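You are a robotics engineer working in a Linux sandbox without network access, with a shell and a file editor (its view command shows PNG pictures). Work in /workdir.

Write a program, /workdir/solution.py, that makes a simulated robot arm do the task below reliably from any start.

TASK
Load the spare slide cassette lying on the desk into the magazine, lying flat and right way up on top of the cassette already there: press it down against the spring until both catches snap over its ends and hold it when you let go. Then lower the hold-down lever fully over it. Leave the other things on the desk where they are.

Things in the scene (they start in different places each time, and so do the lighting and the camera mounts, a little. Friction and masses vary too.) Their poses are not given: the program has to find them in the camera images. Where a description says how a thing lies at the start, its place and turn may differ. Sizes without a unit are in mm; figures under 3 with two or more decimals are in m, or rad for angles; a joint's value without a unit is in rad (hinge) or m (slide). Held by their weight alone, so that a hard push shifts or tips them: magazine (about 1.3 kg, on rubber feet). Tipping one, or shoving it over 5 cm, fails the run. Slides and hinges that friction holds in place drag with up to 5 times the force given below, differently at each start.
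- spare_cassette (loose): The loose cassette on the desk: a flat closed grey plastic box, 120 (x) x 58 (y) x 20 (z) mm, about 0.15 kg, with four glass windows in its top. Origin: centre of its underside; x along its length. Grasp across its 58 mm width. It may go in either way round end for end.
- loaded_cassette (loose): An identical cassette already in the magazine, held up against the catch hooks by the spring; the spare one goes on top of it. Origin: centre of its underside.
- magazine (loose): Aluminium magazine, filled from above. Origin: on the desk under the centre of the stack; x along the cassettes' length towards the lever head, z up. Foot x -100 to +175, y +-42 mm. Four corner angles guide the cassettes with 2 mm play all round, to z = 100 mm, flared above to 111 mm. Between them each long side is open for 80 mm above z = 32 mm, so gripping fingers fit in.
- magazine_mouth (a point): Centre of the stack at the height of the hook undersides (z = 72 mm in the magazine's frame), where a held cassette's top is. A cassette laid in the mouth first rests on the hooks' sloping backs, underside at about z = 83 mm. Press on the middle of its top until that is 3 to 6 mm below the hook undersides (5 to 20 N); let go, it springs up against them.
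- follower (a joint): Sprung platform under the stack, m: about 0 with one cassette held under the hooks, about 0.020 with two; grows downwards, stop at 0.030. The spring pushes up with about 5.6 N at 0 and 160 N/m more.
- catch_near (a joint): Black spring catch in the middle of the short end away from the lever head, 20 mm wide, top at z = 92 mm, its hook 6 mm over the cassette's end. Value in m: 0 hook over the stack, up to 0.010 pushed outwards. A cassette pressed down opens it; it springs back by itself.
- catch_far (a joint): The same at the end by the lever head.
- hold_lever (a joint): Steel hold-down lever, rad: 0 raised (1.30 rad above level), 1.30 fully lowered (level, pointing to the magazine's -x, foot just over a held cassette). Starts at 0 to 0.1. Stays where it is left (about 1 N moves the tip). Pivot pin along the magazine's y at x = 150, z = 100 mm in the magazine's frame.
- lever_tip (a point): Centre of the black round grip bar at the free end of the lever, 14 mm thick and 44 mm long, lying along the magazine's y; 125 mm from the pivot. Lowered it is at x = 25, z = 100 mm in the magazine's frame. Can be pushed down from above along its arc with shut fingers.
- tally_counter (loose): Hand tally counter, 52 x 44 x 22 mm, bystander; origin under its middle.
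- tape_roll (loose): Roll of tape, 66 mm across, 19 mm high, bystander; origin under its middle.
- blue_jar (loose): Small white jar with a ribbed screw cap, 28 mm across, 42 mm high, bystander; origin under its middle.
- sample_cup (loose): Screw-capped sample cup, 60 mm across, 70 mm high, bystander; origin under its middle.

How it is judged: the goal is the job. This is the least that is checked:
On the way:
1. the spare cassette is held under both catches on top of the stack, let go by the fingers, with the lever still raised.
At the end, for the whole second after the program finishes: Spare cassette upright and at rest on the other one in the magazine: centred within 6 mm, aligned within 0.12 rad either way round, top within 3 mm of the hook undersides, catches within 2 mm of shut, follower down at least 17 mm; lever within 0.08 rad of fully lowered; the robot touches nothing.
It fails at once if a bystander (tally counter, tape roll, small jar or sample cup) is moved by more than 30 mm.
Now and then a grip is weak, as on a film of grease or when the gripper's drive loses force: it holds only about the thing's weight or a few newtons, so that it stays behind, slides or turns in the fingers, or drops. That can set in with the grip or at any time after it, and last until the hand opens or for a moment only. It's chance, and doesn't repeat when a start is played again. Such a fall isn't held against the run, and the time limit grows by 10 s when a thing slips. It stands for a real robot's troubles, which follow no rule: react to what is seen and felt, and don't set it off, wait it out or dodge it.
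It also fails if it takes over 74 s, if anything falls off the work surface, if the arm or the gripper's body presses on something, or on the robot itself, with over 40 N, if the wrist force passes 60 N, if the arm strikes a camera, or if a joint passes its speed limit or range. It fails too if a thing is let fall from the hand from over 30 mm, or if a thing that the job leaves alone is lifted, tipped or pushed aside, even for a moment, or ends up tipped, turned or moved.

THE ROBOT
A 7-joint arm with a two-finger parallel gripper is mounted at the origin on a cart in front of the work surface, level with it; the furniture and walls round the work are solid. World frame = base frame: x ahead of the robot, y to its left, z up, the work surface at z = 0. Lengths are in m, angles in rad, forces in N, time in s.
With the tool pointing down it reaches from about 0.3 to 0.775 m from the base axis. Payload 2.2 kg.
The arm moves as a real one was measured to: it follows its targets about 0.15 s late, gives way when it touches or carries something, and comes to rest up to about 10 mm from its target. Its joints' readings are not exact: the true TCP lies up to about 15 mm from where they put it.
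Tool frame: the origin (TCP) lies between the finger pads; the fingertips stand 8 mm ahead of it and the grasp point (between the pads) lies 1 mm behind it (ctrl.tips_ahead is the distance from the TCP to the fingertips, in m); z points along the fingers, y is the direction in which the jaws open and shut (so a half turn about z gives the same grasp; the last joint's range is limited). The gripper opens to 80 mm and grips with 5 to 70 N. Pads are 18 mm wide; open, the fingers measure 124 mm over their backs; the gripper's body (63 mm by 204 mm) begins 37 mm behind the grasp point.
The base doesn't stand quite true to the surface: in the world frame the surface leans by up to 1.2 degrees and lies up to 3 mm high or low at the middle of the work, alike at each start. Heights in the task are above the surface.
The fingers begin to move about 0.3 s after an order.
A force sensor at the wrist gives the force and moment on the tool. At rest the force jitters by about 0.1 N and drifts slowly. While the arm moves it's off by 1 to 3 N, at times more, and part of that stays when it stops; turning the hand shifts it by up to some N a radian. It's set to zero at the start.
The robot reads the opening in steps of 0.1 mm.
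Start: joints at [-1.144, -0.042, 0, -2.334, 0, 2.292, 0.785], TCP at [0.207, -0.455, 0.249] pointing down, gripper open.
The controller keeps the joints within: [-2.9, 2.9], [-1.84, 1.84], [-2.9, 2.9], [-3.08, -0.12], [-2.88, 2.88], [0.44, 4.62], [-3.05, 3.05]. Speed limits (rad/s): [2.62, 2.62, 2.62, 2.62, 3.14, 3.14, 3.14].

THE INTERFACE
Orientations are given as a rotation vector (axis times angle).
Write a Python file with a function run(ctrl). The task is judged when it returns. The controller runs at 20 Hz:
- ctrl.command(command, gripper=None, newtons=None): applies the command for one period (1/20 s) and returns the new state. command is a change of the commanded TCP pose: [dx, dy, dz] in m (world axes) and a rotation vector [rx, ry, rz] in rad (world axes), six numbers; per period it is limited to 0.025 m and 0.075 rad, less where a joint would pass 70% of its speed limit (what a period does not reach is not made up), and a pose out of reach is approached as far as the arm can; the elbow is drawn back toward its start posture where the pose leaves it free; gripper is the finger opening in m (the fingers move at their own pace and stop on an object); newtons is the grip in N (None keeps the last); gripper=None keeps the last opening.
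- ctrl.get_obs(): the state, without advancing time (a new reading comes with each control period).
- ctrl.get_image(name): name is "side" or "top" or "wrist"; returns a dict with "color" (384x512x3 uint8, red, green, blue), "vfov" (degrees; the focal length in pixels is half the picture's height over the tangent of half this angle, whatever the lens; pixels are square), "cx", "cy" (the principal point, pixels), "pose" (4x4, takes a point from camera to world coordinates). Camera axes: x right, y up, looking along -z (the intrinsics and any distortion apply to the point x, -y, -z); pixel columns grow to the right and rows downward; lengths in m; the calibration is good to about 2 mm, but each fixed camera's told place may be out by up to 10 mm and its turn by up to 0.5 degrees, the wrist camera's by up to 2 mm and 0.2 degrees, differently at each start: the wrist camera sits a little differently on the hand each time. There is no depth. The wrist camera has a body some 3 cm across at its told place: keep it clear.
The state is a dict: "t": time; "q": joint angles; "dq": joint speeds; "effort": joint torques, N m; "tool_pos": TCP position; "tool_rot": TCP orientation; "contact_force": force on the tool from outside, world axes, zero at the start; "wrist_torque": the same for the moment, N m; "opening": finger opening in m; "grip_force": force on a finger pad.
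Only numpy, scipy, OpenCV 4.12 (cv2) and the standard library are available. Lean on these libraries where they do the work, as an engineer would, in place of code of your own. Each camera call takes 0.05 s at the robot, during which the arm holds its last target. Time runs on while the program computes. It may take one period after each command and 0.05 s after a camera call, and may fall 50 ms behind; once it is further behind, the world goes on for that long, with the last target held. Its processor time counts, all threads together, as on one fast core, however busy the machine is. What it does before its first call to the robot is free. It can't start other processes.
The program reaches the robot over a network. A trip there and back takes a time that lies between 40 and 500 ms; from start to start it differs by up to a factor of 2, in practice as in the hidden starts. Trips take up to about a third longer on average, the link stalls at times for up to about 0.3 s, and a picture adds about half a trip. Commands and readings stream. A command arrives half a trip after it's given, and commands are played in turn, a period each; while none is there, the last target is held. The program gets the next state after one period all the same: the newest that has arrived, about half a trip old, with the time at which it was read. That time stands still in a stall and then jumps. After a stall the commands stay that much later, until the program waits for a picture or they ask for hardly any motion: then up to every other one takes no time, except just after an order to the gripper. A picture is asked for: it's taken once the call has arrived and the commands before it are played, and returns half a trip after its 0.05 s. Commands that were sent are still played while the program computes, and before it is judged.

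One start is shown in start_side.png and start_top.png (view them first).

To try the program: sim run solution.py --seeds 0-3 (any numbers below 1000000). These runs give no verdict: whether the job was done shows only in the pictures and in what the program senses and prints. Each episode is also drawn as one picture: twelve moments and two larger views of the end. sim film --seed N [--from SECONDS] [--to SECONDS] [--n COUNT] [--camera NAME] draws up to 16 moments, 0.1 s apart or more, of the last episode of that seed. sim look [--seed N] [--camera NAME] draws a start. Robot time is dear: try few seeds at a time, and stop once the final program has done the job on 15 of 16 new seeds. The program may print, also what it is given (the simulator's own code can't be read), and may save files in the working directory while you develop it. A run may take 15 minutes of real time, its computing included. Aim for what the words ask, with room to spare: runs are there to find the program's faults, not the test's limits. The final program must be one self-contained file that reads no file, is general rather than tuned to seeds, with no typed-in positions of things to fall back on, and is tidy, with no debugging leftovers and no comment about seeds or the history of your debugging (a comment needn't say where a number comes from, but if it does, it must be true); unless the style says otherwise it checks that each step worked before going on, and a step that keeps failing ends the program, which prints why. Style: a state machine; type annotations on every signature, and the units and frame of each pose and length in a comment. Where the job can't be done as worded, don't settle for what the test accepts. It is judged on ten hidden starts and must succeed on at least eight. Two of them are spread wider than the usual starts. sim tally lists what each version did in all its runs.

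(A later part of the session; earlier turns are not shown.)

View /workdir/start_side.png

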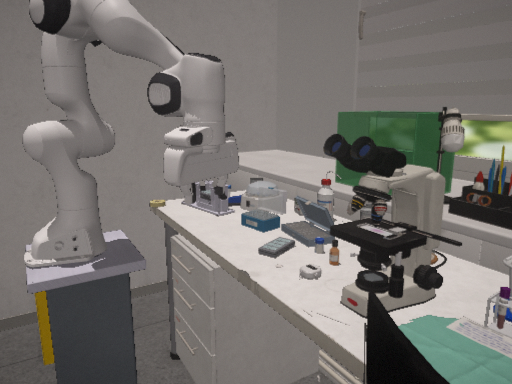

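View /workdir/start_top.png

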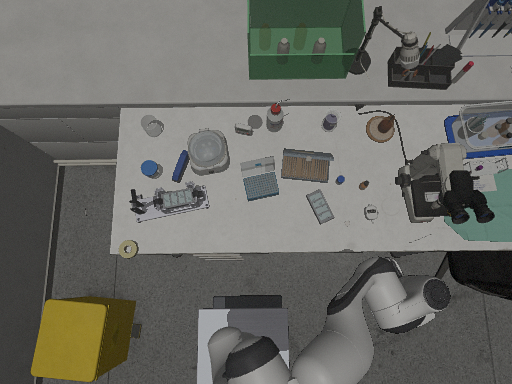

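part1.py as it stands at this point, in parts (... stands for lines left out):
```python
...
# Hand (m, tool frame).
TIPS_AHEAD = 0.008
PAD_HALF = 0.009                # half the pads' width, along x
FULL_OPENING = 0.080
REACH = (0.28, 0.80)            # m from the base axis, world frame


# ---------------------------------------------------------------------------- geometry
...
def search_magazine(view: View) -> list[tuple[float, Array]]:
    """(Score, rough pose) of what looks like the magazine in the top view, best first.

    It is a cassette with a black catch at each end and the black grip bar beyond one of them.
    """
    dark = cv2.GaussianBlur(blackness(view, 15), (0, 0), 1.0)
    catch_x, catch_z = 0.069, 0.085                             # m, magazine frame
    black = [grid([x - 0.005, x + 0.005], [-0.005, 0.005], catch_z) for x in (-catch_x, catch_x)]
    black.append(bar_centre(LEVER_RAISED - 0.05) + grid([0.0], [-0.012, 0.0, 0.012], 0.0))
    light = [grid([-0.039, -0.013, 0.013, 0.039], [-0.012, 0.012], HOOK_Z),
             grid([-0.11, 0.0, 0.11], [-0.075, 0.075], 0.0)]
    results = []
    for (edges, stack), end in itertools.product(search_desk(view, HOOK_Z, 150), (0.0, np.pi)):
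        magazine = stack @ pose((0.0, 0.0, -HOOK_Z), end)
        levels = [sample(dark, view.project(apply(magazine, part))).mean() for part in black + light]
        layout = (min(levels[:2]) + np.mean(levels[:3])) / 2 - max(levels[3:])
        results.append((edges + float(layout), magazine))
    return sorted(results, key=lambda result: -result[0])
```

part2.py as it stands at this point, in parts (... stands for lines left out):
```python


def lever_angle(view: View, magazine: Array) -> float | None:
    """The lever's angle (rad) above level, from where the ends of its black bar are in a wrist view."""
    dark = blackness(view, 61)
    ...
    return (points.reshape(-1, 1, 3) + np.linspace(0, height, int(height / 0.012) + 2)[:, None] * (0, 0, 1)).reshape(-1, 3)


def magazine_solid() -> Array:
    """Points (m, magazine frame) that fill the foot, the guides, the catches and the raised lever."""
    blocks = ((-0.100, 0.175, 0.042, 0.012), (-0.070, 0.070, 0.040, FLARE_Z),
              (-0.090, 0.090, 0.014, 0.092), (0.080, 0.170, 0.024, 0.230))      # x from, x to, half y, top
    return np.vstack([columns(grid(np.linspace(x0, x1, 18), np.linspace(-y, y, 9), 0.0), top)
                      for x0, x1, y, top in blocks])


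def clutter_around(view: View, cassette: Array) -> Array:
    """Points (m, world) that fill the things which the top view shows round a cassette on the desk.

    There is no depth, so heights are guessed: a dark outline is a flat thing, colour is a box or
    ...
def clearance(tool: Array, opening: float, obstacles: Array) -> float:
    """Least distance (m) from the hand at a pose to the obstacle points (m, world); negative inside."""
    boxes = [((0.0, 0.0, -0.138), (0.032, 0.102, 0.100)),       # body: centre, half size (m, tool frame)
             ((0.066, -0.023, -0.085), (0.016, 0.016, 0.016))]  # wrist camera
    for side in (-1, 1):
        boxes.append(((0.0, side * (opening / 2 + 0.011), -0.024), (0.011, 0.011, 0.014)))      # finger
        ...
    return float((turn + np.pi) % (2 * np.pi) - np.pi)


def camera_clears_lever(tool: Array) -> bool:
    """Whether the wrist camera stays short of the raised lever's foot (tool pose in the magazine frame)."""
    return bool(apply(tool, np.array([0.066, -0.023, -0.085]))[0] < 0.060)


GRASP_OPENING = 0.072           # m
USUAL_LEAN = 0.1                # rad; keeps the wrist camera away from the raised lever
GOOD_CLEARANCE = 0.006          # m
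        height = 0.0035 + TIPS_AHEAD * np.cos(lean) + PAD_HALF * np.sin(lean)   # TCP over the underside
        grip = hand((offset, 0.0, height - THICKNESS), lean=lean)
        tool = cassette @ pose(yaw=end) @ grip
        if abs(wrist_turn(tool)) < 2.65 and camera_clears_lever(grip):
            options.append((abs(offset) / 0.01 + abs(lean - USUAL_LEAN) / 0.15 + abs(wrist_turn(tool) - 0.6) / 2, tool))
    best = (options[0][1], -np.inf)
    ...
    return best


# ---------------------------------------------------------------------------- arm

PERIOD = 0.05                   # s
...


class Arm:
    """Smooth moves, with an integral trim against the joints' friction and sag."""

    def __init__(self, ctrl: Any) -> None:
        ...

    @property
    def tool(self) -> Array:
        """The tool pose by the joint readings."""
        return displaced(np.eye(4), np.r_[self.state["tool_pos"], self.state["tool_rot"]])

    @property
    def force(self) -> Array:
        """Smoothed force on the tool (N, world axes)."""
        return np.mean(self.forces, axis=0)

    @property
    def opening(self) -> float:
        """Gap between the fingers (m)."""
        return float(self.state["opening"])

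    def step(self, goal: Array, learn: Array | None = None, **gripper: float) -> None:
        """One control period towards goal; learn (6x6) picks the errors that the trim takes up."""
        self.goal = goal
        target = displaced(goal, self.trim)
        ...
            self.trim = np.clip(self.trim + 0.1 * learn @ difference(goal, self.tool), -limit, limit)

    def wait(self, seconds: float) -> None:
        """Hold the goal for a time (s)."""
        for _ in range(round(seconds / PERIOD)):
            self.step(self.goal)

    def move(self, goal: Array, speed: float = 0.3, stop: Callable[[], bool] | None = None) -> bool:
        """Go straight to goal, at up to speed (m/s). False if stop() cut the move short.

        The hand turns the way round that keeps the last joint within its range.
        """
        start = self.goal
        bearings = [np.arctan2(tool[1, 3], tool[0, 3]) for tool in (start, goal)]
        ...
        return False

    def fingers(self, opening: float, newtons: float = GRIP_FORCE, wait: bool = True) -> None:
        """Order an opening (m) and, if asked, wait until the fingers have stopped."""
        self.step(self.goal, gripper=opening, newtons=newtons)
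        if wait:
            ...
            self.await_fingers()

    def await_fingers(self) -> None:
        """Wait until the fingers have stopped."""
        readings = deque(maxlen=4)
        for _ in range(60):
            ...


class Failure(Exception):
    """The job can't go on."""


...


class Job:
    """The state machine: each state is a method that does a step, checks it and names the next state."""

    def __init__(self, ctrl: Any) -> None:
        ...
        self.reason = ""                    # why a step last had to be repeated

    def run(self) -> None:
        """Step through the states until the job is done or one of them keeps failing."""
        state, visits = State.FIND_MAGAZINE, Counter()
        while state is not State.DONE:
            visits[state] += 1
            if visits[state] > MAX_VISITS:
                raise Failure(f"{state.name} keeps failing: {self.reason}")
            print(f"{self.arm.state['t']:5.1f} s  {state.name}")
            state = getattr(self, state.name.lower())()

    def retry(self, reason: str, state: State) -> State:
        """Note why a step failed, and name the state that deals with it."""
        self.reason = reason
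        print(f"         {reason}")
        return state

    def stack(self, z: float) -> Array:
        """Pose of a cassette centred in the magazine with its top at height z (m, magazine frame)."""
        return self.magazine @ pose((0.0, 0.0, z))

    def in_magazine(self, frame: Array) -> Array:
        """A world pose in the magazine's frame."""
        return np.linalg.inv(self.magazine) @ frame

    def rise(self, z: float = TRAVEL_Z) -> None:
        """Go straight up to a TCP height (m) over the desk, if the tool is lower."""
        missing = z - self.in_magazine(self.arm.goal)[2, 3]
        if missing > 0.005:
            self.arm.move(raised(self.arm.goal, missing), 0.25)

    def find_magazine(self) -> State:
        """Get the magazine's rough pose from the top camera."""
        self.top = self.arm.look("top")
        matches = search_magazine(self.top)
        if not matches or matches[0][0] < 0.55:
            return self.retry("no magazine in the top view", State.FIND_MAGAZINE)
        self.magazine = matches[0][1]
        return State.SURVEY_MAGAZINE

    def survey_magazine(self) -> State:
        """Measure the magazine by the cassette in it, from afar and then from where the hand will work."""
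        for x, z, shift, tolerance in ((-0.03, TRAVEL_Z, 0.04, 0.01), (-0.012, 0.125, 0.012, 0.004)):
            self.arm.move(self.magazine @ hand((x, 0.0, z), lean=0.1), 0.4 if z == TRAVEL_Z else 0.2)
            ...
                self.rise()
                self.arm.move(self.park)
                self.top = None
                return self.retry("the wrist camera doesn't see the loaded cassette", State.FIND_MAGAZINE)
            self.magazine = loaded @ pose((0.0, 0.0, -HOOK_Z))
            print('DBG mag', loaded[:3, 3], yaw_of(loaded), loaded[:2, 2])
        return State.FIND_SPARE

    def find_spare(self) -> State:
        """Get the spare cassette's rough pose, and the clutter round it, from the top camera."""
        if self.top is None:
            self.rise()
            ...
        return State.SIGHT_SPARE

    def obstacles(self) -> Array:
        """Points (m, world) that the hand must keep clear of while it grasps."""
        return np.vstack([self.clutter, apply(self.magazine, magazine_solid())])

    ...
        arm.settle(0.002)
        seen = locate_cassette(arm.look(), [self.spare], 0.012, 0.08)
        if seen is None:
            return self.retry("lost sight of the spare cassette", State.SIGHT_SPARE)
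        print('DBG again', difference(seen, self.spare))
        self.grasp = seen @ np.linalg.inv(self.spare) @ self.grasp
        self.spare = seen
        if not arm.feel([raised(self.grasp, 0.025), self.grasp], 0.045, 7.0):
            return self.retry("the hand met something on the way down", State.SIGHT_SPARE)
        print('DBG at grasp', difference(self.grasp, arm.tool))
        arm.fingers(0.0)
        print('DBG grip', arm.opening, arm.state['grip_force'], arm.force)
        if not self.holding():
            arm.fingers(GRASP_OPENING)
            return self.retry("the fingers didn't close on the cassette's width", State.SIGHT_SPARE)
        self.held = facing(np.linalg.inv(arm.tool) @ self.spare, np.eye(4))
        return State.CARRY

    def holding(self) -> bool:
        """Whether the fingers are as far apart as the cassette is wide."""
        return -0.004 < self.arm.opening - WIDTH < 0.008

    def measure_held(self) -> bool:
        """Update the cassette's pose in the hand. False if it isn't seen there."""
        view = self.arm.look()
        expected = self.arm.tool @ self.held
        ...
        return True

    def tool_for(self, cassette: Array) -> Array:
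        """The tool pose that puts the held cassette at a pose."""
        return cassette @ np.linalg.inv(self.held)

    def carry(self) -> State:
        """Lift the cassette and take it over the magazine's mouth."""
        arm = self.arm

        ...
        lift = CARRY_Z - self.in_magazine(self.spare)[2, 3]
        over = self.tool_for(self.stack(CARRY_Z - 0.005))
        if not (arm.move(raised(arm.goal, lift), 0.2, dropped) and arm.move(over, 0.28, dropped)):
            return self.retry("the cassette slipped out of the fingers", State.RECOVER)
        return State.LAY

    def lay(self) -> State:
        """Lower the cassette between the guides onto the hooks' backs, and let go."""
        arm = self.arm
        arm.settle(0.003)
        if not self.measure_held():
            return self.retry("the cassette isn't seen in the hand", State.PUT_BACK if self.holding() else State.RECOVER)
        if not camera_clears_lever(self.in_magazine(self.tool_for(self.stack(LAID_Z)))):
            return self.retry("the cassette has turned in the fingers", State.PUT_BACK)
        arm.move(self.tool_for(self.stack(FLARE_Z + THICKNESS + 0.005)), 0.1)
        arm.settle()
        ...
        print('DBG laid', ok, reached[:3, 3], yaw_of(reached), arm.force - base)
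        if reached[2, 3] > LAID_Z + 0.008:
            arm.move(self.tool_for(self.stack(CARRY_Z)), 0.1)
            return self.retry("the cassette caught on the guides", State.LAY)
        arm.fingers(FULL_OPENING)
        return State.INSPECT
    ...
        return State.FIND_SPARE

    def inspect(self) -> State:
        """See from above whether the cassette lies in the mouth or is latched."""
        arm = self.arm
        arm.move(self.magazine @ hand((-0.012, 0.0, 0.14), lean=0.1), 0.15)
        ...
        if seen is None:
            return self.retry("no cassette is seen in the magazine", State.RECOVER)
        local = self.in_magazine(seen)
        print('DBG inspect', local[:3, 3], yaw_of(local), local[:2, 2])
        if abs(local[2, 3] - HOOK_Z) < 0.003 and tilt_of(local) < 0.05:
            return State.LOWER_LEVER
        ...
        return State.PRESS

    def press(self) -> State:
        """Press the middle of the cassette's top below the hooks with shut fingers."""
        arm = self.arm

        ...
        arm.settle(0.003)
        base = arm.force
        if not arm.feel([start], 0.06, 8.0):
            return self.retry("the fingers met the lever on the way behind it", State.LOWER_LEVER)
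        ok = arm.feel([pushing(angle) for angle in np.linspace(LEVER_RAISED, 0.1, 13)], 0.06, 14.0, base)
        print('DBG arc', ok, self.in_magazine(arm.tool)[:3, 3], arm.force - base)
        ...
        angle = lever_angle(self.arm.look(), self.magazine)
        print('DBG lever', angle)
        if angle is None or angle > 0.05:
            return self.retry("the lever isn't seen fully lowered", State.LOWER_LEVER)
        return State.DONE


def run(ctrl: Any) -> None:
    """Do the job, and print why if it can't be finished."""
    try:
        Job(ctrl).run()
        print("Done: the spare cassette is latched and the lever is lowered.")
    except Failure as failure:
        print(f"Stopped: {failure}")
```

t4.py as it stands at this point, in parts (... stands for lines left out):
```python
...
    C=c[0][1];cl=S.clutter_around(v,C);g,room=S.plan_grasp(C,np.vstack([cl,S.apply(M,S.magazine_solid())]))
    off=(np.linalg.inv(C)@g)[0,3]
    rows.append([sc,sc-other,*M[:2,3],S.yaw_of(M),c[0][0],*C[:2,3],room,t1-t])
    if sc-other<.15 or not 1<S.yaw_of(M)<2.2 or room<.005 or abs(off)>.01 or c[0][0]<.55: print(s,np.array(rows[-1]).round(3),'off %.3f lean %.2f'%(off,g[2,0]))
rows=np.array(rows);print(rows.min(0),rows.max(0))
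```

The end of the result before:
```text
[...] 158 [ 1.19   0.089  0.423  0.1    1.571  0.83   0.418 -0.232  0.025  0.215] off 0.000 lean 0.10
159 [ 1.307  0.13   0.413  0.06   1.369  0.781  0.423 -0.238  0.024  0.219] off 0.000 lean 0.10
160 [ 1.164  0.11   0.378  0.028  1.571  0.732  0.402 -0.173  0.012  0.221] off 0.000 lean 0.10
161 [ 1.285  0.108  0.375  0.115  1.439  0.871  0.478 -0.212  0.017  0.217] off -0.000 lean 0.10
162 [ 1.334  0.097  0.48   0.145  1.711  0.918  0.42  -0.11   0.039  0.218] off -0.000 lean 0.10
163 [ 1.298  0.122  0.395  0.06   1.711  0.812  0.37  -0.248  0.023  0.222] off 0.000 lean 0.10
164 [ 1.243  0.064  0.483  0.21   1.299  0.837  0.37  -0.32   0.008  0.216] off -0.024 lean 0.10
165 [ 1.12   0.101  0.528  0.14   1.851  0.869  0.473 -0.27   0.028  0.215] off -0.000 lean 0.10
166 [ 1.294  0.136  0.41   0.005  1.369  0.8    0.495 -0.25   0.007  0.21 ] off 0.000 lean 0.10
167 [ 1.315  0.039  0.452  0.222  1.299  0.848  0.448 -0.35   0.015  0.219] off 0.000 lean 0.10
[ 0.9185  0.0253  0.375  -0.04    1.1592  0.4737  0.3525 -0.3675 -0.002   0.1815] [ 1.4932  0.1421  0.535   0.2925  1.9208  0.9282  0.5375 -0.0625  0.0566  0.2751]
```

```bash
cd /workdir; python3 - <<'E'
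s=open('part1.py').read()
s=s.replace('''    black.append(bar_centre(LEVER_RAISED - 0.05) + grid([0.0], [-0.012, 0.0, 0.012], 0.0))
''','''    black.append(bar_centre(LEVER_RAISED - 0.05) + grid([0.0], [-0.012, 0.0, 0.012], 0.0))
    black.append(grid([PIVOT_X - 0.008, PIVOT_X, PIVOT_X + 0.008], [-0.016, 0.016], PIVOT_Z - 0.02))
''')
s=s.replace("layout = (min(levels[:2]) + np.mean(levels[:3])) / 2 - max(levels[3:])","layout = min(levels[:2]) + np.mean(levels[2:4]) - max(levels[4:])")
s=s.replace("with a black catch at each end and the black grip bar beyond one of them.","with a black catch at each end, and the lever's black bar and cheeks beyond one.")
open('part1.py','w').write(s)

s=open('part2.py').read()
a=s.index("def magazine_solid");b=s.index("def clutter_around")
s=s[:a]+'''def magazine_solid() -> Array:
    """Points (m, magazine frame) that fill the magazine and its raised lever."""
    blocks = ((-0.100, 0.175, 0.042, 0.012), (-0.060, 0.060, 0.029, HOOK_Z),    # x from, x to, half y, top
              (-0.070, -0.040, 0.040, FLARE_Z), (0.040, 0.070, 0.040, FLARE_Z),
              (-0.090, -0.060, 0.014, 0.092), (0.080, 0.170, 0.024, 0.230))
    return np.vstack([columns(grid(np.linspace(x0, x1, int((x1 - x0) / 0.01) + 2), np.linspace(-y, y, 9), 0.0), top)
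                      for x0, x1, y, top in blocks])


'''+s[b:]
s=s[:s.index("# ---------------------------------------------------------------------------- arm")]
s=s.replace("def lever_angle",'''def search_dropped(view: View, magazine: Array, near: Array) -> Array | None:
    """Pose of a cassette that has fallen near a point (m, world), on the desk or on something else."""
    loaded = apply(magazine, np.array([0.0, 0.0, HOOK_Z]))
    desk = apply(np.linalg.inv(magazine), near) * (1.0, 1.0, 0.0)
    slopes = [pose(yaw=heading, pitch=0.5) @ pose(yaw=-heading) for heading in np.arange(4) * np.pi / 2]
    planes = [pose(desk + (0.0, 0.0, z)) for z in (THICKNESS, 0.12, 0.045, 0.095, 0.07)]
    planes += [pose(desk + (0.0, 0.0, z)) @ slope for z in (0.045, 0.11) for slope in slopes]
    best = Fit(magazine, 0.0, 0.0)
    for plane in planes:
        for _, match in search_cassette(view, magazine @ plane, (0.12, 0.12), 0.002,
                                        np.arange(-np.pi / 2, np.pi / 2, 0.08), 3):
            fit = fit_cassette(view, match)
            if fit.support > best.support and np.linalg.norm(fit.pose[:3, 3] - loaded) > 0.012:
                best = fit
        if best.support > 0.85:
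            break
    return best.pose if best.support > 0.6 else None


def lever_angle''')
open('part2.py','w').write(s)
E
cat > part3.py <<'E'
# ---------------------------------------------------------------------------- arm

PERIOD = 0.05                   # s
LAG = 6                         # periods from giving a target to reading that it is reached
GRIP_FORCE = 40.0               # N
ALL_AXES = np.eye(6)


class Arm:
    """Smooth moves, with an integral trim against the joints' friction and sag."""

    def __init__(self, ctrl: Any) -> None:
        self.ctrl = ctrl
        self.state = ctrl.get_obs()
        self.goals = deque([self.tool], maxlen=LAG)     # where the tool was wanted lately
        self.sent = self.tool                           # last target: the goal plus the trim
        self.trim = np.zeros(6)                         # m and rad, world axes
        self.forces = deque([self.state["contact_force"]], maxlen=3)
        self.tool_in_camera = np.linalg.inv(self.look().pose) @ self.tool

    @property
    def tool(self) -> Array:
        """The tool pose by the joint readings."""
        return displaced(np.eye(4), np.r_[self.state["tool_pos"], self.state["tool_rot"]])

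    @property
    def goal(self) -> Array:
        """The pose at which the tool is wanted."""
        return self.goals[-1]

    @property
    def force(self) -> Array:
        """Smoothed force on the tool (N, world axes)."""
        return np.mean(self.forces, axis=0)

    @property
    def opening(self) -> float:
        """Gap between the fingers (m)."""
        return float(self.state["opening"])

    def step(self, goal: Array, learn: Array | None = None, **gripper: float) -> None:
        """One control period towards goal; learn (6x6) picks the errors that the trim takes up."""
        self.goals.append(goal)
        target = displaced(goal, self.trim)
        before = self.state["t"]
        self.state = self.ctrl.command(difference(target, self.sent), **gripper)
        self.sent = target
        if self.state["t"] == before:                   # the link has stalled
            return
        self.forces.append(self.state["contact_force"])
        if learn is not None:
            limit = np.repeat((0.03, 0.06), 3)
            self.trim = np.clip(self.trim + 0.09 * learn @ difference(self.goals[0], self.tool), -limit, limit)

    def wait(self, seconds: float) -> None:
        """Hold the goal for a time (s)."""
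        for _ in range(round(seconds / PERIOD)):
            self.step(self.goal)

    def move(self, goal: Array, speed: float = 0.3, stop: Callable[[], bool] | None = None) -> bool:
        """Go straight to goal, at up to speed (m/s). False if stop() cut the move short.

        The hand turns the way round that keeps the last joint within its range.
        """
        start = self.goal
        bearings = [np.arctan2(tool[1, 3], tool[0, 3]) for tool in (start, goal)]
        spin = wrist_turn(goal) - wrist_turn(start) + bearings[1] - bearings[0]
        rest = difference(pose(yaw=-spin) @ goal, start)[3:]
        shift = goal[:3, 3] - start[:3, 3]
        seconds = 1.5 * max(np.linalg.norm(shift) / speed, np.hypot(spin, np.linalg.norm(rest)) / 1.35, 0.3)
        count = int(np.ceil(seconds / PERIOD))
        for i in range(1, count + 1):
            share = (i / count) ** 2 * (3 - 2 * i / count)
            between = displaced(start, share * np.r_[shift, rest])
            self.trim *= 0.9
            self.step(displaced(between, np.array([0, 0, 0, 0, 0, share * spin])))
            if stop and stop():
                return False
        return True

    def miss(self) -> float:
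        """How far (m) the tool, or the end of a cassette in it, is from the goal."""
        error = difference(self.goal, self.tool)
        return float(max(np.linalg.norm(error[:3]), LENGTH / 2 * np.linalg.norm(error[3:])))

    def settle(self, tolerance: float = np.inf) -> None:
        """Let the arm catch up, then trim for a short while or until it is within tolerance (m)."""
        self.wait(LAG * PERIOD + 0.05)
        for _ in range(30):
            if self.miss() < tolerance:
                return
            self.step(self.goal, ALL_AXES)

    def feel(self, goal: Array, speed: float, limit: float, base: Array | None = None) -> bool:
        """Go to goal slowly (m/s), trimming all the way.

        False if the force moved by more than limit (N) from base (N; the present force if None);
        the tool then stays where it met the obstacle.
        """
        base = self.force if base is None else base
        start = self.goal
        change = difference(goal, start)
        count = int(max(np.linalg.norm(change[:3]) / speed, np.linalg.norm(change[3:]) / 0.3) / PERIOD) + 1
        down = goal[:3, 2]
        for i in range(1, count + 25):
            self.step(displaced(start, change * min(i / count, 1.0)), ALL_AXES)
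            if np.linalg.norm(self.force - base) > limit:
                self.give_way()
                return False
            if i > count and difference(goal, self.tool)[:3] @ down > -0.001:
                break
        return True

    def give_way(self) -> None:
        """Stop pushing: take the target back to where the tool is."""
        self.goals.append(displaced(self.goal, self.trim))
        self.trim = np.zeros(6)
        start, change = self.goal, difference(self.tool, self.goal)
        for share in (0.5, 0.8, 1.0):
            self.step(displaced(start, share * change))

    def fingers(self, opening: float, wait: bool = True) -> None:
        """Order an opening (m) and, if asked, wait until the fingers have stopped."""
        self.step(self.goal, gripper=opening, newtons=GRIP_FORCE)
        if wait:
            self.wait(0.45)
            self.await_fingers()

    def await_fingers(self) -> None:
        """Wait until the fingers have stopped."""
        readings = deque(maxlen=3)
        for _ in range(60):
            before = self.state["t"]
            self.step(self.goal)
            if self.state["t"] > before + PERIOD / 2:
                readings.append(self.opening)
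            if len(readings) == readings.maxlen and np.ptp(readings) < 0.0003:
                return

    def look(self, camera: str = "wrist") -> View:
        """Take a picture."""
        view = View(self.ctrl.get_image(camera))
        self.state = self.ctrl.get_obs()
        return view


# ---------------------------------------------------------------------------- the job

class State(Enum):
    FIND_MAGAZINE = auto()
    SURVEY_MAGAZINE = auto()
    FIND_SPARE = auto()
    SIGHT_SPARE = auto()
    GRASP_SPARE = auto()
    CARRY = auto()
    LAY = auto()
    PUT_BACK = auto()
    RECOVER = auto()
    INSPECT = auto()
    PRESS = auto()
    LOWER_LEVER = auto()
    CHECK_LEVER = auto()
    DONE = auto()


class Failure(Exception):
    """The job can't go on."""


MAX_VISITS = 5                  # of one state
TRAVEL_Z = 0.21                 # m over the desk: TCP height at which the hand's body passes over the lever
CARRY_Z = 0.148                 # m over the desk: top of the carried cassette


class Job:
    """The state machine: each state is a method that does a step, checks it and names the next state."""

    def __init__(self, ctrl: Any) -> None:
        self.arm = Arm(ctrl)
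        self.park = self.arm.tool           # tool pose out of the top camera's way
        self.top: View | None = None        # top view, until the spare cassette has been looked up in it
        self.magazine = np.eye(4)           # pose
        self.spare = np.eye(4)              # pose of the spare cassette where it last lay
        self.clutter = np.empty((0, 3))     # m, world
        self.grasp = np.eye(4)              # tool pose
        self.held = np.eye(4)               # pose of the spare cassette in the tool frame
        self.in_mouth = False               # whether it has been seen lying between the guides
        self.lever = LEVER_RAISED           # rad above level
        self.reason = ""                    # why a step last had to be repeated

    def run(self) -> None:
        """Step through the states until the job is done or one of them keeps failing."""
        state, visits = State.FIND_MAGAZINE, Counter()
        while state is not State.DONE:
            visits[state] += 1
            if visits[state] > MAX_VISITS:
                raise Failure(f"{state.name} keeps failing: {self.reason}")
            print(f"{self.arm.state['t']:5.1f} s  {state.name}")
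            state = getattr(self, state.name.lower())()

    def retry(self, reason: str, state: State) -> State:
        """Note why a step failed, and name the state that deals with it."""
        self.reason = reason
        print(f"         {reason}")
        return state

    def stack(self, z: float) -> Array:
        """Pose of a cassette centred in the magazine with its top at height z (m, magazine frame)."""
        return self.magazine @ pose((0.0, 0.0, z))

    def in_magazine(self, frame: Array) -> Array:
        """A world pose in the magazine's frame."""
        return np.linalg.inv(self.magazine) @ frame

    def height(self, frame: Array) -> float:
        """Rough height (m) of a world pose over the desk."""
        return float(frame[2, 3] - self.magazine[2, 3])

    def rise(self, z: float = TRAVEL_Z) -> None:
        """Go straight up to a TCP height (m) over the desk, if the tool is lower."""
        missing = z - self.height(self.arm.goal)
        if missing > 0.005:
            self.arm.move(raised(self.arm.goal, missing), 0.25)

    def obstacles(self) -> Array:
        """Points (m, world) that the hand must keep clear of while it grasps."""
        return np.vstack([self.clutter, apply(self.magazine, magazine_solid())])

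    def holding(self) -> bool:
        """Whether the fingers are as far apart as the cassette is wide."""
        return -0.004 < self.arm.opening - WIDTH < 0.008

    def tool_for(self, cassette: Array) -> Array:
        """The tool pose that puts the held cassette at a pose."""
        return cassette @ np.linalg.inv(self.held)

    def measure_held(self) -> bool:
        """Update the cassette's pose in the hand. False if it isn't seen there."""
        view = self.arm.look()
        tool = view.pose @ self.arm.tool_in_camera
        guesses = [tool @ self.held @ pose((0.0, 0.0, -drop), pitch=pitch)
                   for drop, pitch in ((0.0, 0.0), (0.008, 0.0), (0.004, 0.25), (0.004, -0.25))]
        seen = locate_cassette(view, guesses, 0.012, 0.06, 0.35)
        if seen is None or not self.holding():
            return False
        print('DBG held', difference(np.linalg.inv(tool) @ seen, self.held), np.array(fit_cassette(view, seen)[1:]), self.arm.state['grip_force'])
        self.held = np.linalg.inv(tool) @ seen
        return True

    def find_magazine(self) -> State:
        """Get the magazine's rough pose from the top camera."""
        self.top = self.arm.look("top")
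        matches = search_magazine(self.top)
        if not matches or matches[0][0] < 0.8:
            return self.retry("no magazine in the top view", State.FIND_MAGAZINE)
        self.magazine = matches[0][1]
        return State.SURVEY_MAGAZINE

    def survey_magazine(self) -> State:
        """Measure the magazine by the cassette in it, from afar and then from where the hand will work."""
        for x, z, speed, shift in ((-0.035, TRAVEL_Z + 0.015, 0.45, 0.04), (-0.012, 0.125, 0.2, 0.012)):
            self.arm.move(self.magazine @ hand((x, 0.0, z), lean=USUAL_LEAN), speed)
            self.arm.settle()
            loaded = locate_cassette(self.arm.look(), [self.stack(HOOK_Z)], shift, 0.2)
            if loaded is None or tilt_of(loaded) > 0.12:
                self.rise()
                self.arm.move(self.park)
                return self.retry("the wrist camera doesn't see the loaded cassette", State.FIND_MAGAZINE)
            self.magazine = loaded @ pose((0.0, 0.0, -HOOK_Z))
            print('DBG mag', loaded[:3, 3], '%.3f' % yaw_of(loaded), loaded[:2, 2])
        return State.FIND_SPARE

    def find_spare(self) -> State:
        """Get the spare cassette's rough pose, and the clutter round it, from the top camera."""
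        if self.top is None:
            self.rise()
            self.arm.move(hand(self.park[:3, 3], yaw_of(self.park) + np.pi / 2), 0.45)
            self.arm.settle()
            self.top = self.arm.look("top")
        top, self.top = self.top, None
        matches = search_spare(top, self.magazine)
        if not matches or matches[0][0] < 0.35:
            return self.retry("no cassette is seen on the desk", State.FIND_SPARE)
        self.spare = matches[0][1]
        self.clutter = clutter_around(top, self.spare)
        return State.SIGHT_SPARE

    def sight_spare(self) -> State:
        """Measure the spare cassette with the wrist camera."""
        grasp, _ = plan_grasp(self.spare, self.obstacles())
        self.arm.fingers(GRASP_OPENING, wait=False)
        self.rise(0.18)
        self.arm.move(hand(self.spare[:3, 3] + (0.0, 0.0, 0.15), yaw_of(grasp), USUAL_LEAN), 0.4)
        self.arm.settle()
        seen = locate_cassette(self.arm.look(), [self.spare], 0.04, 0.2)
        if seen is None:
            return self.retry("the wrist camera doesn't see the spare cassette face up", State.FIND_SPARE)
        self.clutter = self.clutter + seen[:3, 3] - self.spare[:3, 3]
        print('DBG spare', seen[:3, 3], seen[:3, 3] - self.spare[:3, 3], '%.3f' % yaw_of(seen), seen[:2, 2])
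        self.spare = seen
        return State.GRASP_SPARE

    def grasp_spare(self) -> State:
        """Choose a grasp, close in, measure the cassette once more, and grip it."""
        arm = self.arm
        self.grasp, room = plan_grasp(self.spare, self.obstacles())
        print('DBG grasp', (np.linalg.inv(self.spare) @ self.grasp)[:3, 3], '%.2f %.4f' % (self.grasp[2, 0], room))
        normal = self.spare[:3, 2]
        above = pose(0.05 * normal) @ self.grasp
        arm.fingers(GRASP_OPENING, wait=False)
        if np.linalg.norm(difference(above, arm.goal)[3:]) > 0.2 or room < 2 * GOOD_CLEARANCE:
            arm.move(raised(above, arm.goal[2, 3] - above[2, 3]), 0.25)
        arm.move(above, 0.2 if room > GOOD_CLEARANCE else 0.08)
        arm.settle(0.004)
        seen = locate_cassette(arm.look(), [self.spare], 0.012, 0.08)
        if seen is None:
            return self.retry("lost sight of the spare cassette", State.RECOVER)
        print('DBG again', difference(seen, self.spare))
        self.grasp = seen @ np.linalg.inv(self.spare) @ self.grasp
        self.spare = seen
        if not arm.feel(self.grasp, 0.04, 7.0) and difference(arm.tool, self.grasp)[:3] @ normal > 0.004:
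            return self.retry("the hand met something on the way down", State.RECOVER)
        print('DBG at grasp', difference(self.grasp, arm.tool))
        arm.fingers(0.0)
        print('DBG grip', difference(self.grasp, arm.tool)[:3], arm.opening, '%.1f' % arm.state['grip_force'], arm.force)
        if not self.holding():
            arm.fingers(GRASP_OPENING)
            return self.retry("the fingers didn't close on the cassette's width", State.RECOVER)
        self.held = facing(np.linalg.inv(arm.tool) @ self.spare, np.eye(4))
        return State.CARRY

    def carry(self) -> State:
        """Lift the cassette and take it over the magazine's mouth."""
        arm = self.arm

        def dropped() -> bool:
            return not self.holding()

        lifted = raised(arm.goal, max(CARRY_Z - self.height(self.spare), 0.03))
        if not (arm.move(lifted, 0.2, dropped) and arm.move(self.tool_for(self.stack(CARRY_Z - 0.004)), 0.28, dropped)):
            return self.retry("the cassette slipped out of the fingers", State.RECOVER)
        return State.LAY

    def lay(self) -> State:
        """Lower the cassette between the guides onto the hooks' backs, and let go."""
        arm = self.arm
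        arm.settle()
        if not self.measure_held():
            if self.holding():
                return self.retry("the cassette has turned in the fingers", State.PUT_BACK)
            return self.retry("the cassette slipped out of the fingers", State.RECOVER)
        laying = self.tool_for(self.stack(LAID_Z))
        if not fits_mouth(self.in_magazine(laying)):
            return self.retry("the cassette has shifted too far in the fingers", State.PUT_BACK)
        arm.move(self.tool_for(self.stack(FLARE_Z + THICKNESS + 0.008)), 0.1)
        arm.settle(0.002)
        print('DBG hover', difference(arm.goal, arm.tool), arm.trim)
        base = arm.force
        ok = arm.feel(laying, 0.03, 6.0)
        reached = self.in_magazine(arm.tool @ self.held)
        print('DBG laid', ok, reached[:3, 3], '%.3f' % yaw_of(reached), arm.force - base)
        if self.holding() and reached[2, 3] > LAID_Z + 0.008:
            arm.move(self.tool_for(self.stack(CARRY_Z)), 0.1)
            return self.retry("the cassette caught on the guides", State.LAY)
        arm.fingers(FULL_OPENING)
        return State.INSPECT

    def put_back(self) -> State:
        """Set a badly held cassette down where it came from, to grip it afresh."""
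        arm = self.arm
        self.rise(CARRY_Z + 0.03)
        arm.move(raised(self.grasp, max(arm.goal[2, 3] - self.grasp[2, 3], 0.0)), 0.28)
        arm.move(raised(self.grasp, 0.06), 0.2)
        arm.settle()
        if self.holding():
            arm.feel(self.grasp, 0.04, 6.0)
        arm.fingers(FULL_OPENING)
        return State.RECOVER

    def recover(self) -> State:
        """Look from above for a cassette that has left the fingers, and see what it needs."""
        arm = self.arm
        near = arm.tool[:3, 3]
        z = max(self.height(arm.tool) + 0.07, 0.19)
        arm.fingers(FULL_OPENING, wait=False)
        self.rise(z - 0.02)
        arm.move(hand((near[0], near[1], self.magazine[2, 3] + z), yaw_of(arm.goal), USUAL_LEAN), 0.2)
        arm.settle()
        seen = search_dropped(arm.look(), self.magazine, near)
        if seen is None:
            return self.retry("the cassette isn't seen near the hand", State.FIND_SPARE)
        print('DBG dropped', self.in_magazine(seen)[:3, 3], '%.2f' % yaw_of(self.in_magazine(seen)), seen[:2, 2])
        self.spare = seen
        return State.INSPECT if between_guides(self.in_magazine(seen)) else State.GRASP_SPARE

    def inspect(self) -> State:
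        """See from above whether the cassette lies in the mouth or is latched."""
        arm = self.arm
        self.rise(0.135)
        arm.move(self.magazine @ hand((-0.012, 0.0, 0.145), lean=USUAL_LEAN), 0.15)
        arm.settle()
        heights = (HOOK_Z, 0.088, LAID_Z) if self.in_mouth else (LAID_Z, 0.088, HOOK_Z)
        seen = locate_cassette(arm.look(), [self.stack(z) for z in heights], 0.015, 0.12, 0.7)
        if seen is None or not between_guides(self.in_magazine(seen)):
            return self.retry("the cassette isn't seen between the guides", State.RECOVER)
        local = self.in_magazine(seen)
        print('DBG inspect', local[:3, 3], '%.3f' % yaw_of(local), local[:2, 2])
        if abs(local[2, 3] - HOOK_Z) < 0.0025 and tilt_of(local) < 0.04:
            if self.in_mouth:
                return State.LOWER_LEVER
            return self.retry("only the loaded cassette is in the magazine", State.RECOVER)
        self.spare = seen
        if self.in_mouth:
            return self.retry("the catches don't hold the cassette", State.PRESS)
        self.in_mouth = True
        return State.PRESS

    def press(self) -> State:
        """Press the middle of the cassette's top below the hooks with shut fingers."""
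        arm = self.arm

        def tips_at(z: float) -> Array:
            """Tool pose with the tips at z (m, magazine frame), turned so that the camera passes the lever."""
            return self.magazine @ hand((-0.002, 0.0, z + TIPS_AHEAD), yaw=0.1)

        arm.fingers(0.0, wait=False)
        arm.move(tips_at(self.in_magazine(self.spare)[2, 3] + 0.015), 0.1)
        arm.settle(0.003)
        arm.await_fingers()
        base = arm.force
        aim = z = HOOK_Z - 0.0045
        for _ in range(3):
            free = arm.feel(tips_at(z), 0.035, 22.0, base)
            seen = locate_cassette(arm.look(), [self.stack(aim)], 0.006, 0.06, 0.3)
            top = self.in_magazine(arm.tool)[2, 3] - TIPS_AHEAD if seen is None else self.in_magazine(seen)[2, 3]
            print('DBG press', free, seen is not None, '%.4f' % top, self.in_magazine(arm.tool)[:3, 3], arm.force - base, None if seen is None else self.in_magazine(seen)[:2, 2])
            if not free or top < HOOK_Z - 0.003:
                break
            z -= min(top - aim, 0.003)
        arm.wait(0.15)
        arm.move(tips_at(HOOK_Z + 0.02), 0.07)
        arm.fingers(0.06, wait=False)
        return State.INSPECT

    def pushing(self, angle: float, give: float = 0.0) -> Array:
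        """Tool pose with the fingertips' edge on the back of the grip bar.

        angle (rad) is the lever's above level; give (m) shifts the fingers outwards along the lever.
        """
        back = np.array([np.sin(angle), 0.0, np.cos(angle)])
        outward = np.array([-np.cos(angle), 0.0, np.sin(angle)])
        edge = bar_centre(angle) + 0.007 * back + (give - 0.005) * outward
        return self.magazine @ hand(edge + (PAD_HALF, 0.0, TIPS_AHEAD))

    def lower_lever(self) -> State:
        """Push the lever down its arc to the stop with shut fingers."""
        arm = self.arm
        behind = self.pushing(self.lever + 0.1)
        over = self.height(behind) + 0.028
        arm.fingers(0.0, wait=False)
        self.rise(over)
        arm.move(raised(behind, over - self.height(behind)), 0.3)
        arm.settle(0.004)
        base = arm.force
        if not arm.feel(behind, 0.05, 8.0):
            return self.retry("the fingers met the lever on the way behind it", State.LOWER_LEVER)

        # The pads stick to the bar, so the hand yields along the lever rather than drag the magazine.
        sideways = ALL_AXES.copy()
        sideways[:3, :3] = np.outer(self.magazine[:3, 1], self.magazine[:3, 1])
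        give = 0.0
        for angle in np.arange(self.lever + 0.1, -0.35, -0.42 * PERIOD):
            level = max(angle, 0.0)
            arm.step(raised(self.pushing(level, give), (angle - level) * LEVER_LENGTH * 0.7), sideways)
            push = (arm.force - base) @ self.magazine[:3, :3]
            x, _, z = self.in_magazine(arm.tool)[:3, 3] - (PIVOT_X + PAD_HALF, 0.0, PIVOT_Z + TIPS_AHEAD)
            along = (push[0] * x + push[2] * z) / np.hypot(x, z)
            give = float(np.clip(give + 0.005 * PERIOD * (along - np.clip(along, -0.5, 3.0)), -0.012, 0.008))
            if np.linalg.norm(push) > (11.0 if z < 0.015 else 16.0):
                break
        print('DBG end %.2f %.4f' % (angle, give), self.in_magazine(arm.tool)[:3, 3], push)
        arm.give_way()
        return State.CHECK_LEVER

    def check_lever(self) -> State:
        """Lift the hand away, and see that the cassette is still latched and the lever lies level."""
        arm = self.arm
        arm.fingers(0.06, wait=False)
        self.rise(self.height(arm.goal) + 0.04)
        arm.move(self.magazine @ hand((0.035, 0.0, max(0.18, self.height(arm.goal)))), 0.15)
        arm.settle()
        arm.await_fingers()
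        view = arm.look()
        seen = locate_cassette(view, [self.stack(HOOK_Z)], 0.02, 0.1, 0.45)
        if seen is None or abs(self.in_magazine(seen)[2, 3] - HOOK_Z) > 0.004:
            return self.retry("the latched cassette isn't seen under the lever", State.CHECK_LEVER)
        print('DBG shift', self.in_magazine(seen)[:3, 3], '%.3f' % yaw_of(self.in_magazine(seen)))
        self.magazine = seen @ pose((0.0, 0.0, -HOOK_Z))
        angle = lever_angle(view, self.magazine)
        print('DBG lever', angle)
        if angle is None or angle > 0.05:
            self.lever = LEVER_RAISED if angle is None else angle
            return self.retry("the lever isn't seen fully lowered", State.LOWER_LEVER)
        return State.DONE


def run(ctrl: Any) -> None:
    """Do the job, and print why if it can't be finished."""
    try:
        Job(ctrl).run()
        print("Done: the spare cassette is latched and the lever is lowered.")
    except Failure as failure:
        print(f"Stopped: {failure}")
E
python3 - <<'E'
s=open('/workdir/part2.py').read()
a=s.index("def camera_clears_lever");b=s.index("GRASP_OPENING =")
s=s[:a]+'''def fits_mouth(tool: Array) -> bool:
    """Whether the hand can lay a cassette in the magazine from a tool pose (magazine frame).

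    The wrist camera must stay short of the raised lever's foot, and the fingers between the guides.
    """
    return bool(apply(tool, np.array(CAMERA))[0] < 0.064 and abs(tool[0, 3]) < 0.029 and tool[2, 0] < 0.55)


def between_guides(cassette: Array) -> bool:
    """Whether a cassette's pose (magazine frame) is inside the guides, fit to be pressed down."""
    x, y, z = cassette[:3, 3]
    return bool(abs(x) < 0.009 and abs(y) < 0.005 and abs(cassette[1, 0]) < 0.1
                and HOOK_Z - 0.01 < z < LAID_Z + 0.008 and tilt_of(cassette) < 0.25)


'''+s[b:]
s=s.replace("((0.066, -0.023, -0.085), (0.016, 0.016, 0.016))]  # wrist camera","(CAMERA, (0.016, 0.016, 0.016))]").replace("camera_clears_lever(grip)","fits_mouth(pose((0.004, 0.0, 0.0)) @ grip)")
open('/workdir/part2.py','w').write(s)
s=open('/workdir/part1.py').read()
s=s.replace("FULL_OPENING = 0.080\n","FULL_OPENING = 0.080\nCAMERA = (0.066, -0.023, -0.085)    # the wrist camera's body\n")
open('/workdir/part1.py','w').write(s)
E
cat part1.py part2.py part3.py wrap.py > dev.py; sed -i 's/sc-other<.15/sc-other<.2/' t4.py; OMP_NUM_THREADS=1 python3 t4.py; sim run dev.py --seeds 3-5
```

```text
3 [ 1.604  0.345  0.468  0.128  1.571  0.474  0.42  -0.24   0.057  0.205] off 0.000 lean 0.10
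5 [ 1.988  0.592  0.44   0.075  1.439  0.802  0.393 -0.095  0.     0.205] off -0.024 lean 0.20
14 [ 1.956  0.678  0.498  0.165  1.711  0.856  0.465 -0.17   0.007  0.22 ] off -0.016 lean 0.10
47 [ 1.835  0.586  0.462  0.178  1.229  0.725  0.418 -0.362  0.008  0.233] off 0.024 lean 0.10
57 [ 2.136  0.669  0.462  0.12   1.369  0.862  0.415 -0.33   0.008  0.219] off -0.024 lean 0.10
65 [ 2.135  0.728  0.398  0.103  1.439  0.77   0.483 -0.15   0.006  0.222] off 0.016 lean 0.20
91 [ 1.991  0.639  0.44   0.11   1.571  0.82   0.393 -0.222  0.004  0.226] off -0.008 lean 0.10
92 [ 1.329  0.171  0.418  0.08   1.369  0.843  0.395 -0.155  0.026  0.224] off 0.000 lean 0.10
100 [ 1.52   0.356  0.42   0.218  1.299  0.897  0.378 -0.24  -0.002  0.234] off 0.000 lean 0.10
112 [ 2.042  0.539  0.445  0.1    1.159  0.891  0.495 -0.245  0.004  0.248] off 0.008 lean 0.10
141 [ 2.092  0.463  0.415  0.292  1.439  0.842  0.353 -0.15   0.004  0.23 ] off -0.016 lean 0.10
146 [ 1.675  0.281  0.462  0.17   1.509  0.851  0.483 -0.368  0.012  0.228] off -0.016 lean 0.10
147 [ 2.075  0.646  0.435  0.218  1.711  0.818  0.515 -0.31   0.004  0.229] off 0.024 lean 0.10
164 [ 1.944  0.5    0.483  0.21   1.299  0.837  0.37  -0.32   0.008  0.231] off -0.024 lean 0.10
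[ 1.3295  0.1713  0.375  -0.04    1.1592  0.4737  0.3525 -0.3675 -0.002   0.1936] [ 2.2232  0.788   0.535   0.2925  1.9208  0.9282  0.5375 -0.0625  0.0566  0.2682]
seed 3: ran (36.08 s, 0.77 s of it while the program computed)
  peaks (forces smoothed over 0.04 s; joint_speed as a share of its limit): {'wrist_N': 20.7, 'joint_speed': 0.26}
  printed:
      0.1 s  FIND_MAGAZINE
      0.3 s  SURVEY_MAGAZINE
    DBG mag [0.4894 0.133  0.0767] 1.623 [0.0116 0.0511]
    DBG mag [0.4892 0.1354 0.0767] 1.628 [-0.0302  0.0255]
      5.5 s  FIND_SPARE
      5.5 s  SIGHT_SPARE
    DBG spare [ 0.4367 -0.2435  0.0276] [-0.0008  0.004   0.0076] 0.316 [-0.0011  0.021 ]
      8.3 s  GRASP_SPARE
    DBG grasp [ 0.     -0.     -0.0076] 0.09 0.0361
    DBG again [ 0.0011  0.002   0.0004 -0.0014 -0.0111  0.0046]
    DBG at grasp [ 0.0007 -0.     -0.0101 -0.0005 -0.0018  0.0016]
    DBG grip [-0.002   0.0007  0.0009] 0.057783 40.0 [-0.4937  0.122  -1.1327]
     11.9 s  CARRY
     14.9 s  LAY
    DBG held [ 0.0001  0.002   0.0001 -0.0034  0.0019  0.0033] [0.642 1.   ] 39.99081373214722
    DBG hover [0.0008 0.0013 0.0008 0.0026 0.0124 0.0058] [0.0016 0.0016 0.0012 0.     0.0106 0.011 ]
    DBG laid True [0.0002 0.0012 0.1095] 0.002 [ 0.8702 -0.6157  0.3467]
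     19.1 s  INSPECT
    DBG inspect [ 0.     -0.0003  0.1026] 0.001 [ 0.0015 -0.012 ]
     20.6 s  PRESS
    DBG press True True 0.0750 [-0.0013  0.0014  0.079 ] [-2.6553  0.1656  5.5882] [-0.0107 -0.0023]
    DBG press True True 0.0692 [-0.0013  0.0014  0.0756] [-3.7823  0.3805  5.6562] [-0.0093 -0.0039]
    DBG press True True 0.0681 [-0.0012  0.0014  0.0745] [-4.1351  0.517   6.1317] [-0.0093 -0.0044]
     25.1 s  INSPECT
    DBG inspect [ 0.001  -0.002   0.0723] -0.000 [ 0.0017 -0.0034]
     26.5 s  LOWER_LEVER
    DBG end -0.22 -0.0017 [0.0405 0.0029 0.1121] [-1.9533  6.0276 11.3659]
     33.0 s  CHECK_LEVER
    DBG shift [ 0.0011 -0.0031  0.0734] -0.003
    DBG lever 0.00999999999999994
    Done: the spare cassette is latched and the lever is lowered.
    /workdir/d/run_222721132.pkl
seed 4: ran (40.18 s, 0.68 s of it while the program computed)
  peaks (forces smoothed over 0.04 s; joint_speed as a share of its limit): {'wrist_N': 22.91, 'joint_speed': 0.32}
  printed:
      0.1 s  FIND_MAGAZINE
      0.3 s  SURVEY_MAGAZINE
    DBG mag [0.4487 0.028  0.0746] 1.324 [-0.002   0.0372]
    DBG mag [0.4489 0.0307 0.0749] 1.329 [-0.0175  0.0245]
      5.4 s  FIND_SPARE
      5.4 s  SIGHT_SPARE
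    DBG spare [ 0.5149 -0.2961  0.0282] [ 0.0124 -0.0111  0.0082] -0.491 [-0.0089  0.019 ]
      8.8 s  GRASP_SPARE
    DBG grasp [ 0.     -0.     -0.0076] 0.12 0.0163
    DBG again [ 0.0004  0.0016 -0.     -0.0021 -0.0052  0.004 ]
    DBG at grasp [ 0.0004  0.0002 -0.0079  0.0009 -0.002  -0.0002]
    DBG grip [-0.0017  0.0012  0.    ] 0.057783 40.0 [0.0747 0.0745 0.4922]
     12.4 s  CARRY
     15.4 s  LAY
    DBG held [ 0.      0.0009 -0.0001 -0.001   0.0003 -0.0057] [0.625  0.9735] 39.995800852775574
    DBG hover [-0.0011 -0.0001  0.0015 -0.0007 -0.0013  0.0002] [-0.0014  0.0008  0.0059  0.003  -0.028   0.0064]
    DBG laid True [-0.0013  0.0022  0.1131] 0.001 [ 1.335  -0.5829  0.0905]
             the cassette caught on the guides
     19.9 s  LAY
    DBG held [-0.      0.      0.     -0.0019 -0.0023 -0.0006] [0.625  0.9735] 39.99670207500458
    DBG hover [ 0.0004  0.0016  0.0003  0.0031  0.0039 -0.0067] [ 0.0004  0.0001 -0.0003  0.0005 -0.0014  0.0005]
    DBG laid True [-0.0001  0.0011  0.1089] -0.011 [ 0.5867  0.4698 -0.2953]
     23.4 s  INSPECT
    DBG inspect [-0.0001 -0.0004  0.1027] -0.009 [-0.0017 -0.0033]
     24.8 s  PRESS
    DBG press True True 0.0707 [-0.0015  0.0018  0.0772] [-3.8154  0.4214  6.5256] [-0.0079  0.006 ]
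    DBG press True True 0.0646 [-0.0014  0.0018  0.0736] [-5.1281  1.2409  6.8161] [-0.0037 -0.0127]
     29.1 s  INSPECT
    DBG inspect [ 0.001  -0.0022  0.0721] -0.001 [ 0.0008 -0.003 ]
     30.5 s  LOWER_LEVER
    DBG end -0.26 -0.0001 [ 0.0393 -0.0004  0.1139] [-1.8778  5.8668 10.2237]
     37.1 s  CHECK_LEVER
    DBG shift [ 0.0008 -0.0034  0.0726] -0.000
    DBG lever 0.019999999999999934
    Done: the spare cassette is latched and the lever is lowered.
    /workdir/d/run_222726502.pkl
seed 5: ran (40.63 s, 0.71 s of it while the program computed)
  peaks (forces smoothed over 0.04 s; joint_speed as a share of its limit): {'wrist_N': 19.35, 'joint_speed': 0.7}
  printed:
      0.1 s  FIND_MAGAZINE
      0.5 s  SURVEY_MAGAZINE
    DBG mag [0.4764 0.0743 0.0754] 1.446 [-0.0182  0.0269]
    DBG mag [0.4761 0.0771 0.0758] 1.448 [-0.0255  0.0215]
      5.7 s  FIND_SPARE
      5.7 s  SIGHT_SPARE
    DBG spare [ 0.4293 -0.1046  0.0244] [ 0.0093 -0.0046  0.0044] -0.243 [-0.018   0.0214]
      9.0 s  GRASP_SPARE
    DBG grasp [-0.024  -0.     -0.0052] 0.50 0.0077
    DBG again [ 0.0006  0.0045  0.0012  0.0157 -0.0087  0.0039]
    DBG at grasp [ 0.0004  0.0008 -0.0076  0.0032 -0.0037  0.0019]
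    DBG grip [-0.0019  0.0015  0.0047] 0.057783 40.0 [-1.9199 -0.8785  1.9295]
     13.6 s  CARRY
     16.5 s  LAY
    DBG held [-0.0001  0.0019  0.0001  0.0049  0.0016 -0.0072] [0.8636 0.987 ] 39.912357330322266
    DBG hover [-0.0005 -0.0009  0.0003 -0.0026 -0.0025  0.1406] [ 0.0065  0.0177 -0.0004  0.0278  0.0042  0.06  ]
    DBG laid False [ 0.0012 -0.0052  0.1257] -0.130 [-1.2345 -1.2106  7.7632]
             the cassette caught on the guides
     20.9 s  LAY
    DBG held [ 0.0006  0.0002 -0.0017 -0.0032  0.0609  0.009 ] [0.8523 0.974 ] 39.97934818267822
    DBG hover [-0.0013  0.0004  0.001   0.0109  0.0049  0.1117] [ 0.0032  0.0153 -0.0005  0.0041  0.0422  0.06  ]
    DBG laid False [ 0.0002 -0.0017  0.1273] -0.110 [-1.2272 -1.2362  9.1245]
             the cassette caught on the guides
     25.3 s  LAY
    DBG held [ 0.0004  0.     -0.0019 -0.0098  0.0835 -0.0029] [0.858  0.9742] 39.99077260494232
    DBG hover [-0.0018  0.0007  0.0014  0.0136  0.011   0.096 ] [ 0.0031  0.0151 -0.0004 -0.0002  0.0557  0.06  ]
    DBG laid False [-0.0013  0.0044  0.1199] -0.076 [-5.8257 -2.7786  9.1468]
             the cassette caught on the guides
     29.9 s  LAY
    DBG held [ 0.0001 -0.0001 -0.0004  0.0024  0.0057 -0.0011] [0.858  0.9742] 39.975605607032776
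    DBG hover [-0.0027 -0.0012  0.0019  0.0075  0.0181  0.0969] [ 0.0044  0.0155 -0.0012 -0.0042  0.0472  0.06  ]
    DBG laid False [-0.0007 -0.0014  0.1278] -0.096 [-0.9925 -0.7921  8.5163]
             the cassette caught on the guides
     34.3 s  LAY
    DBG held [ 0.0003  0.0001 -0.0013  0.0009  0.0523  0.0044] [0.8523 0.9677] 39.99021112918854
    DBG hover [-0.0014 -0.      0.0009  0.0078  0.0028  0.0882] [ 0.0033  0.0147 -0.0004 -0.0055  0.06    0.06  ]
    DBG laid False [-0.0018  0.0042  0.1186] -0.067 [-6.5584 -2.7143 12.1313]
             the cassette caught on the guides
    Stopped: LAY keeps failing: the cassette caught on the guides
    /workdir/d/run_222725220.pkl
seed 3 drawn, picture: /workdir/pics/film_8_3.png
seed 4 drawn, picture: /workdir/pics/film_8_4.png
seed 5 drawn, picture: /workdir/pics/film_8_5.png
3 run
```

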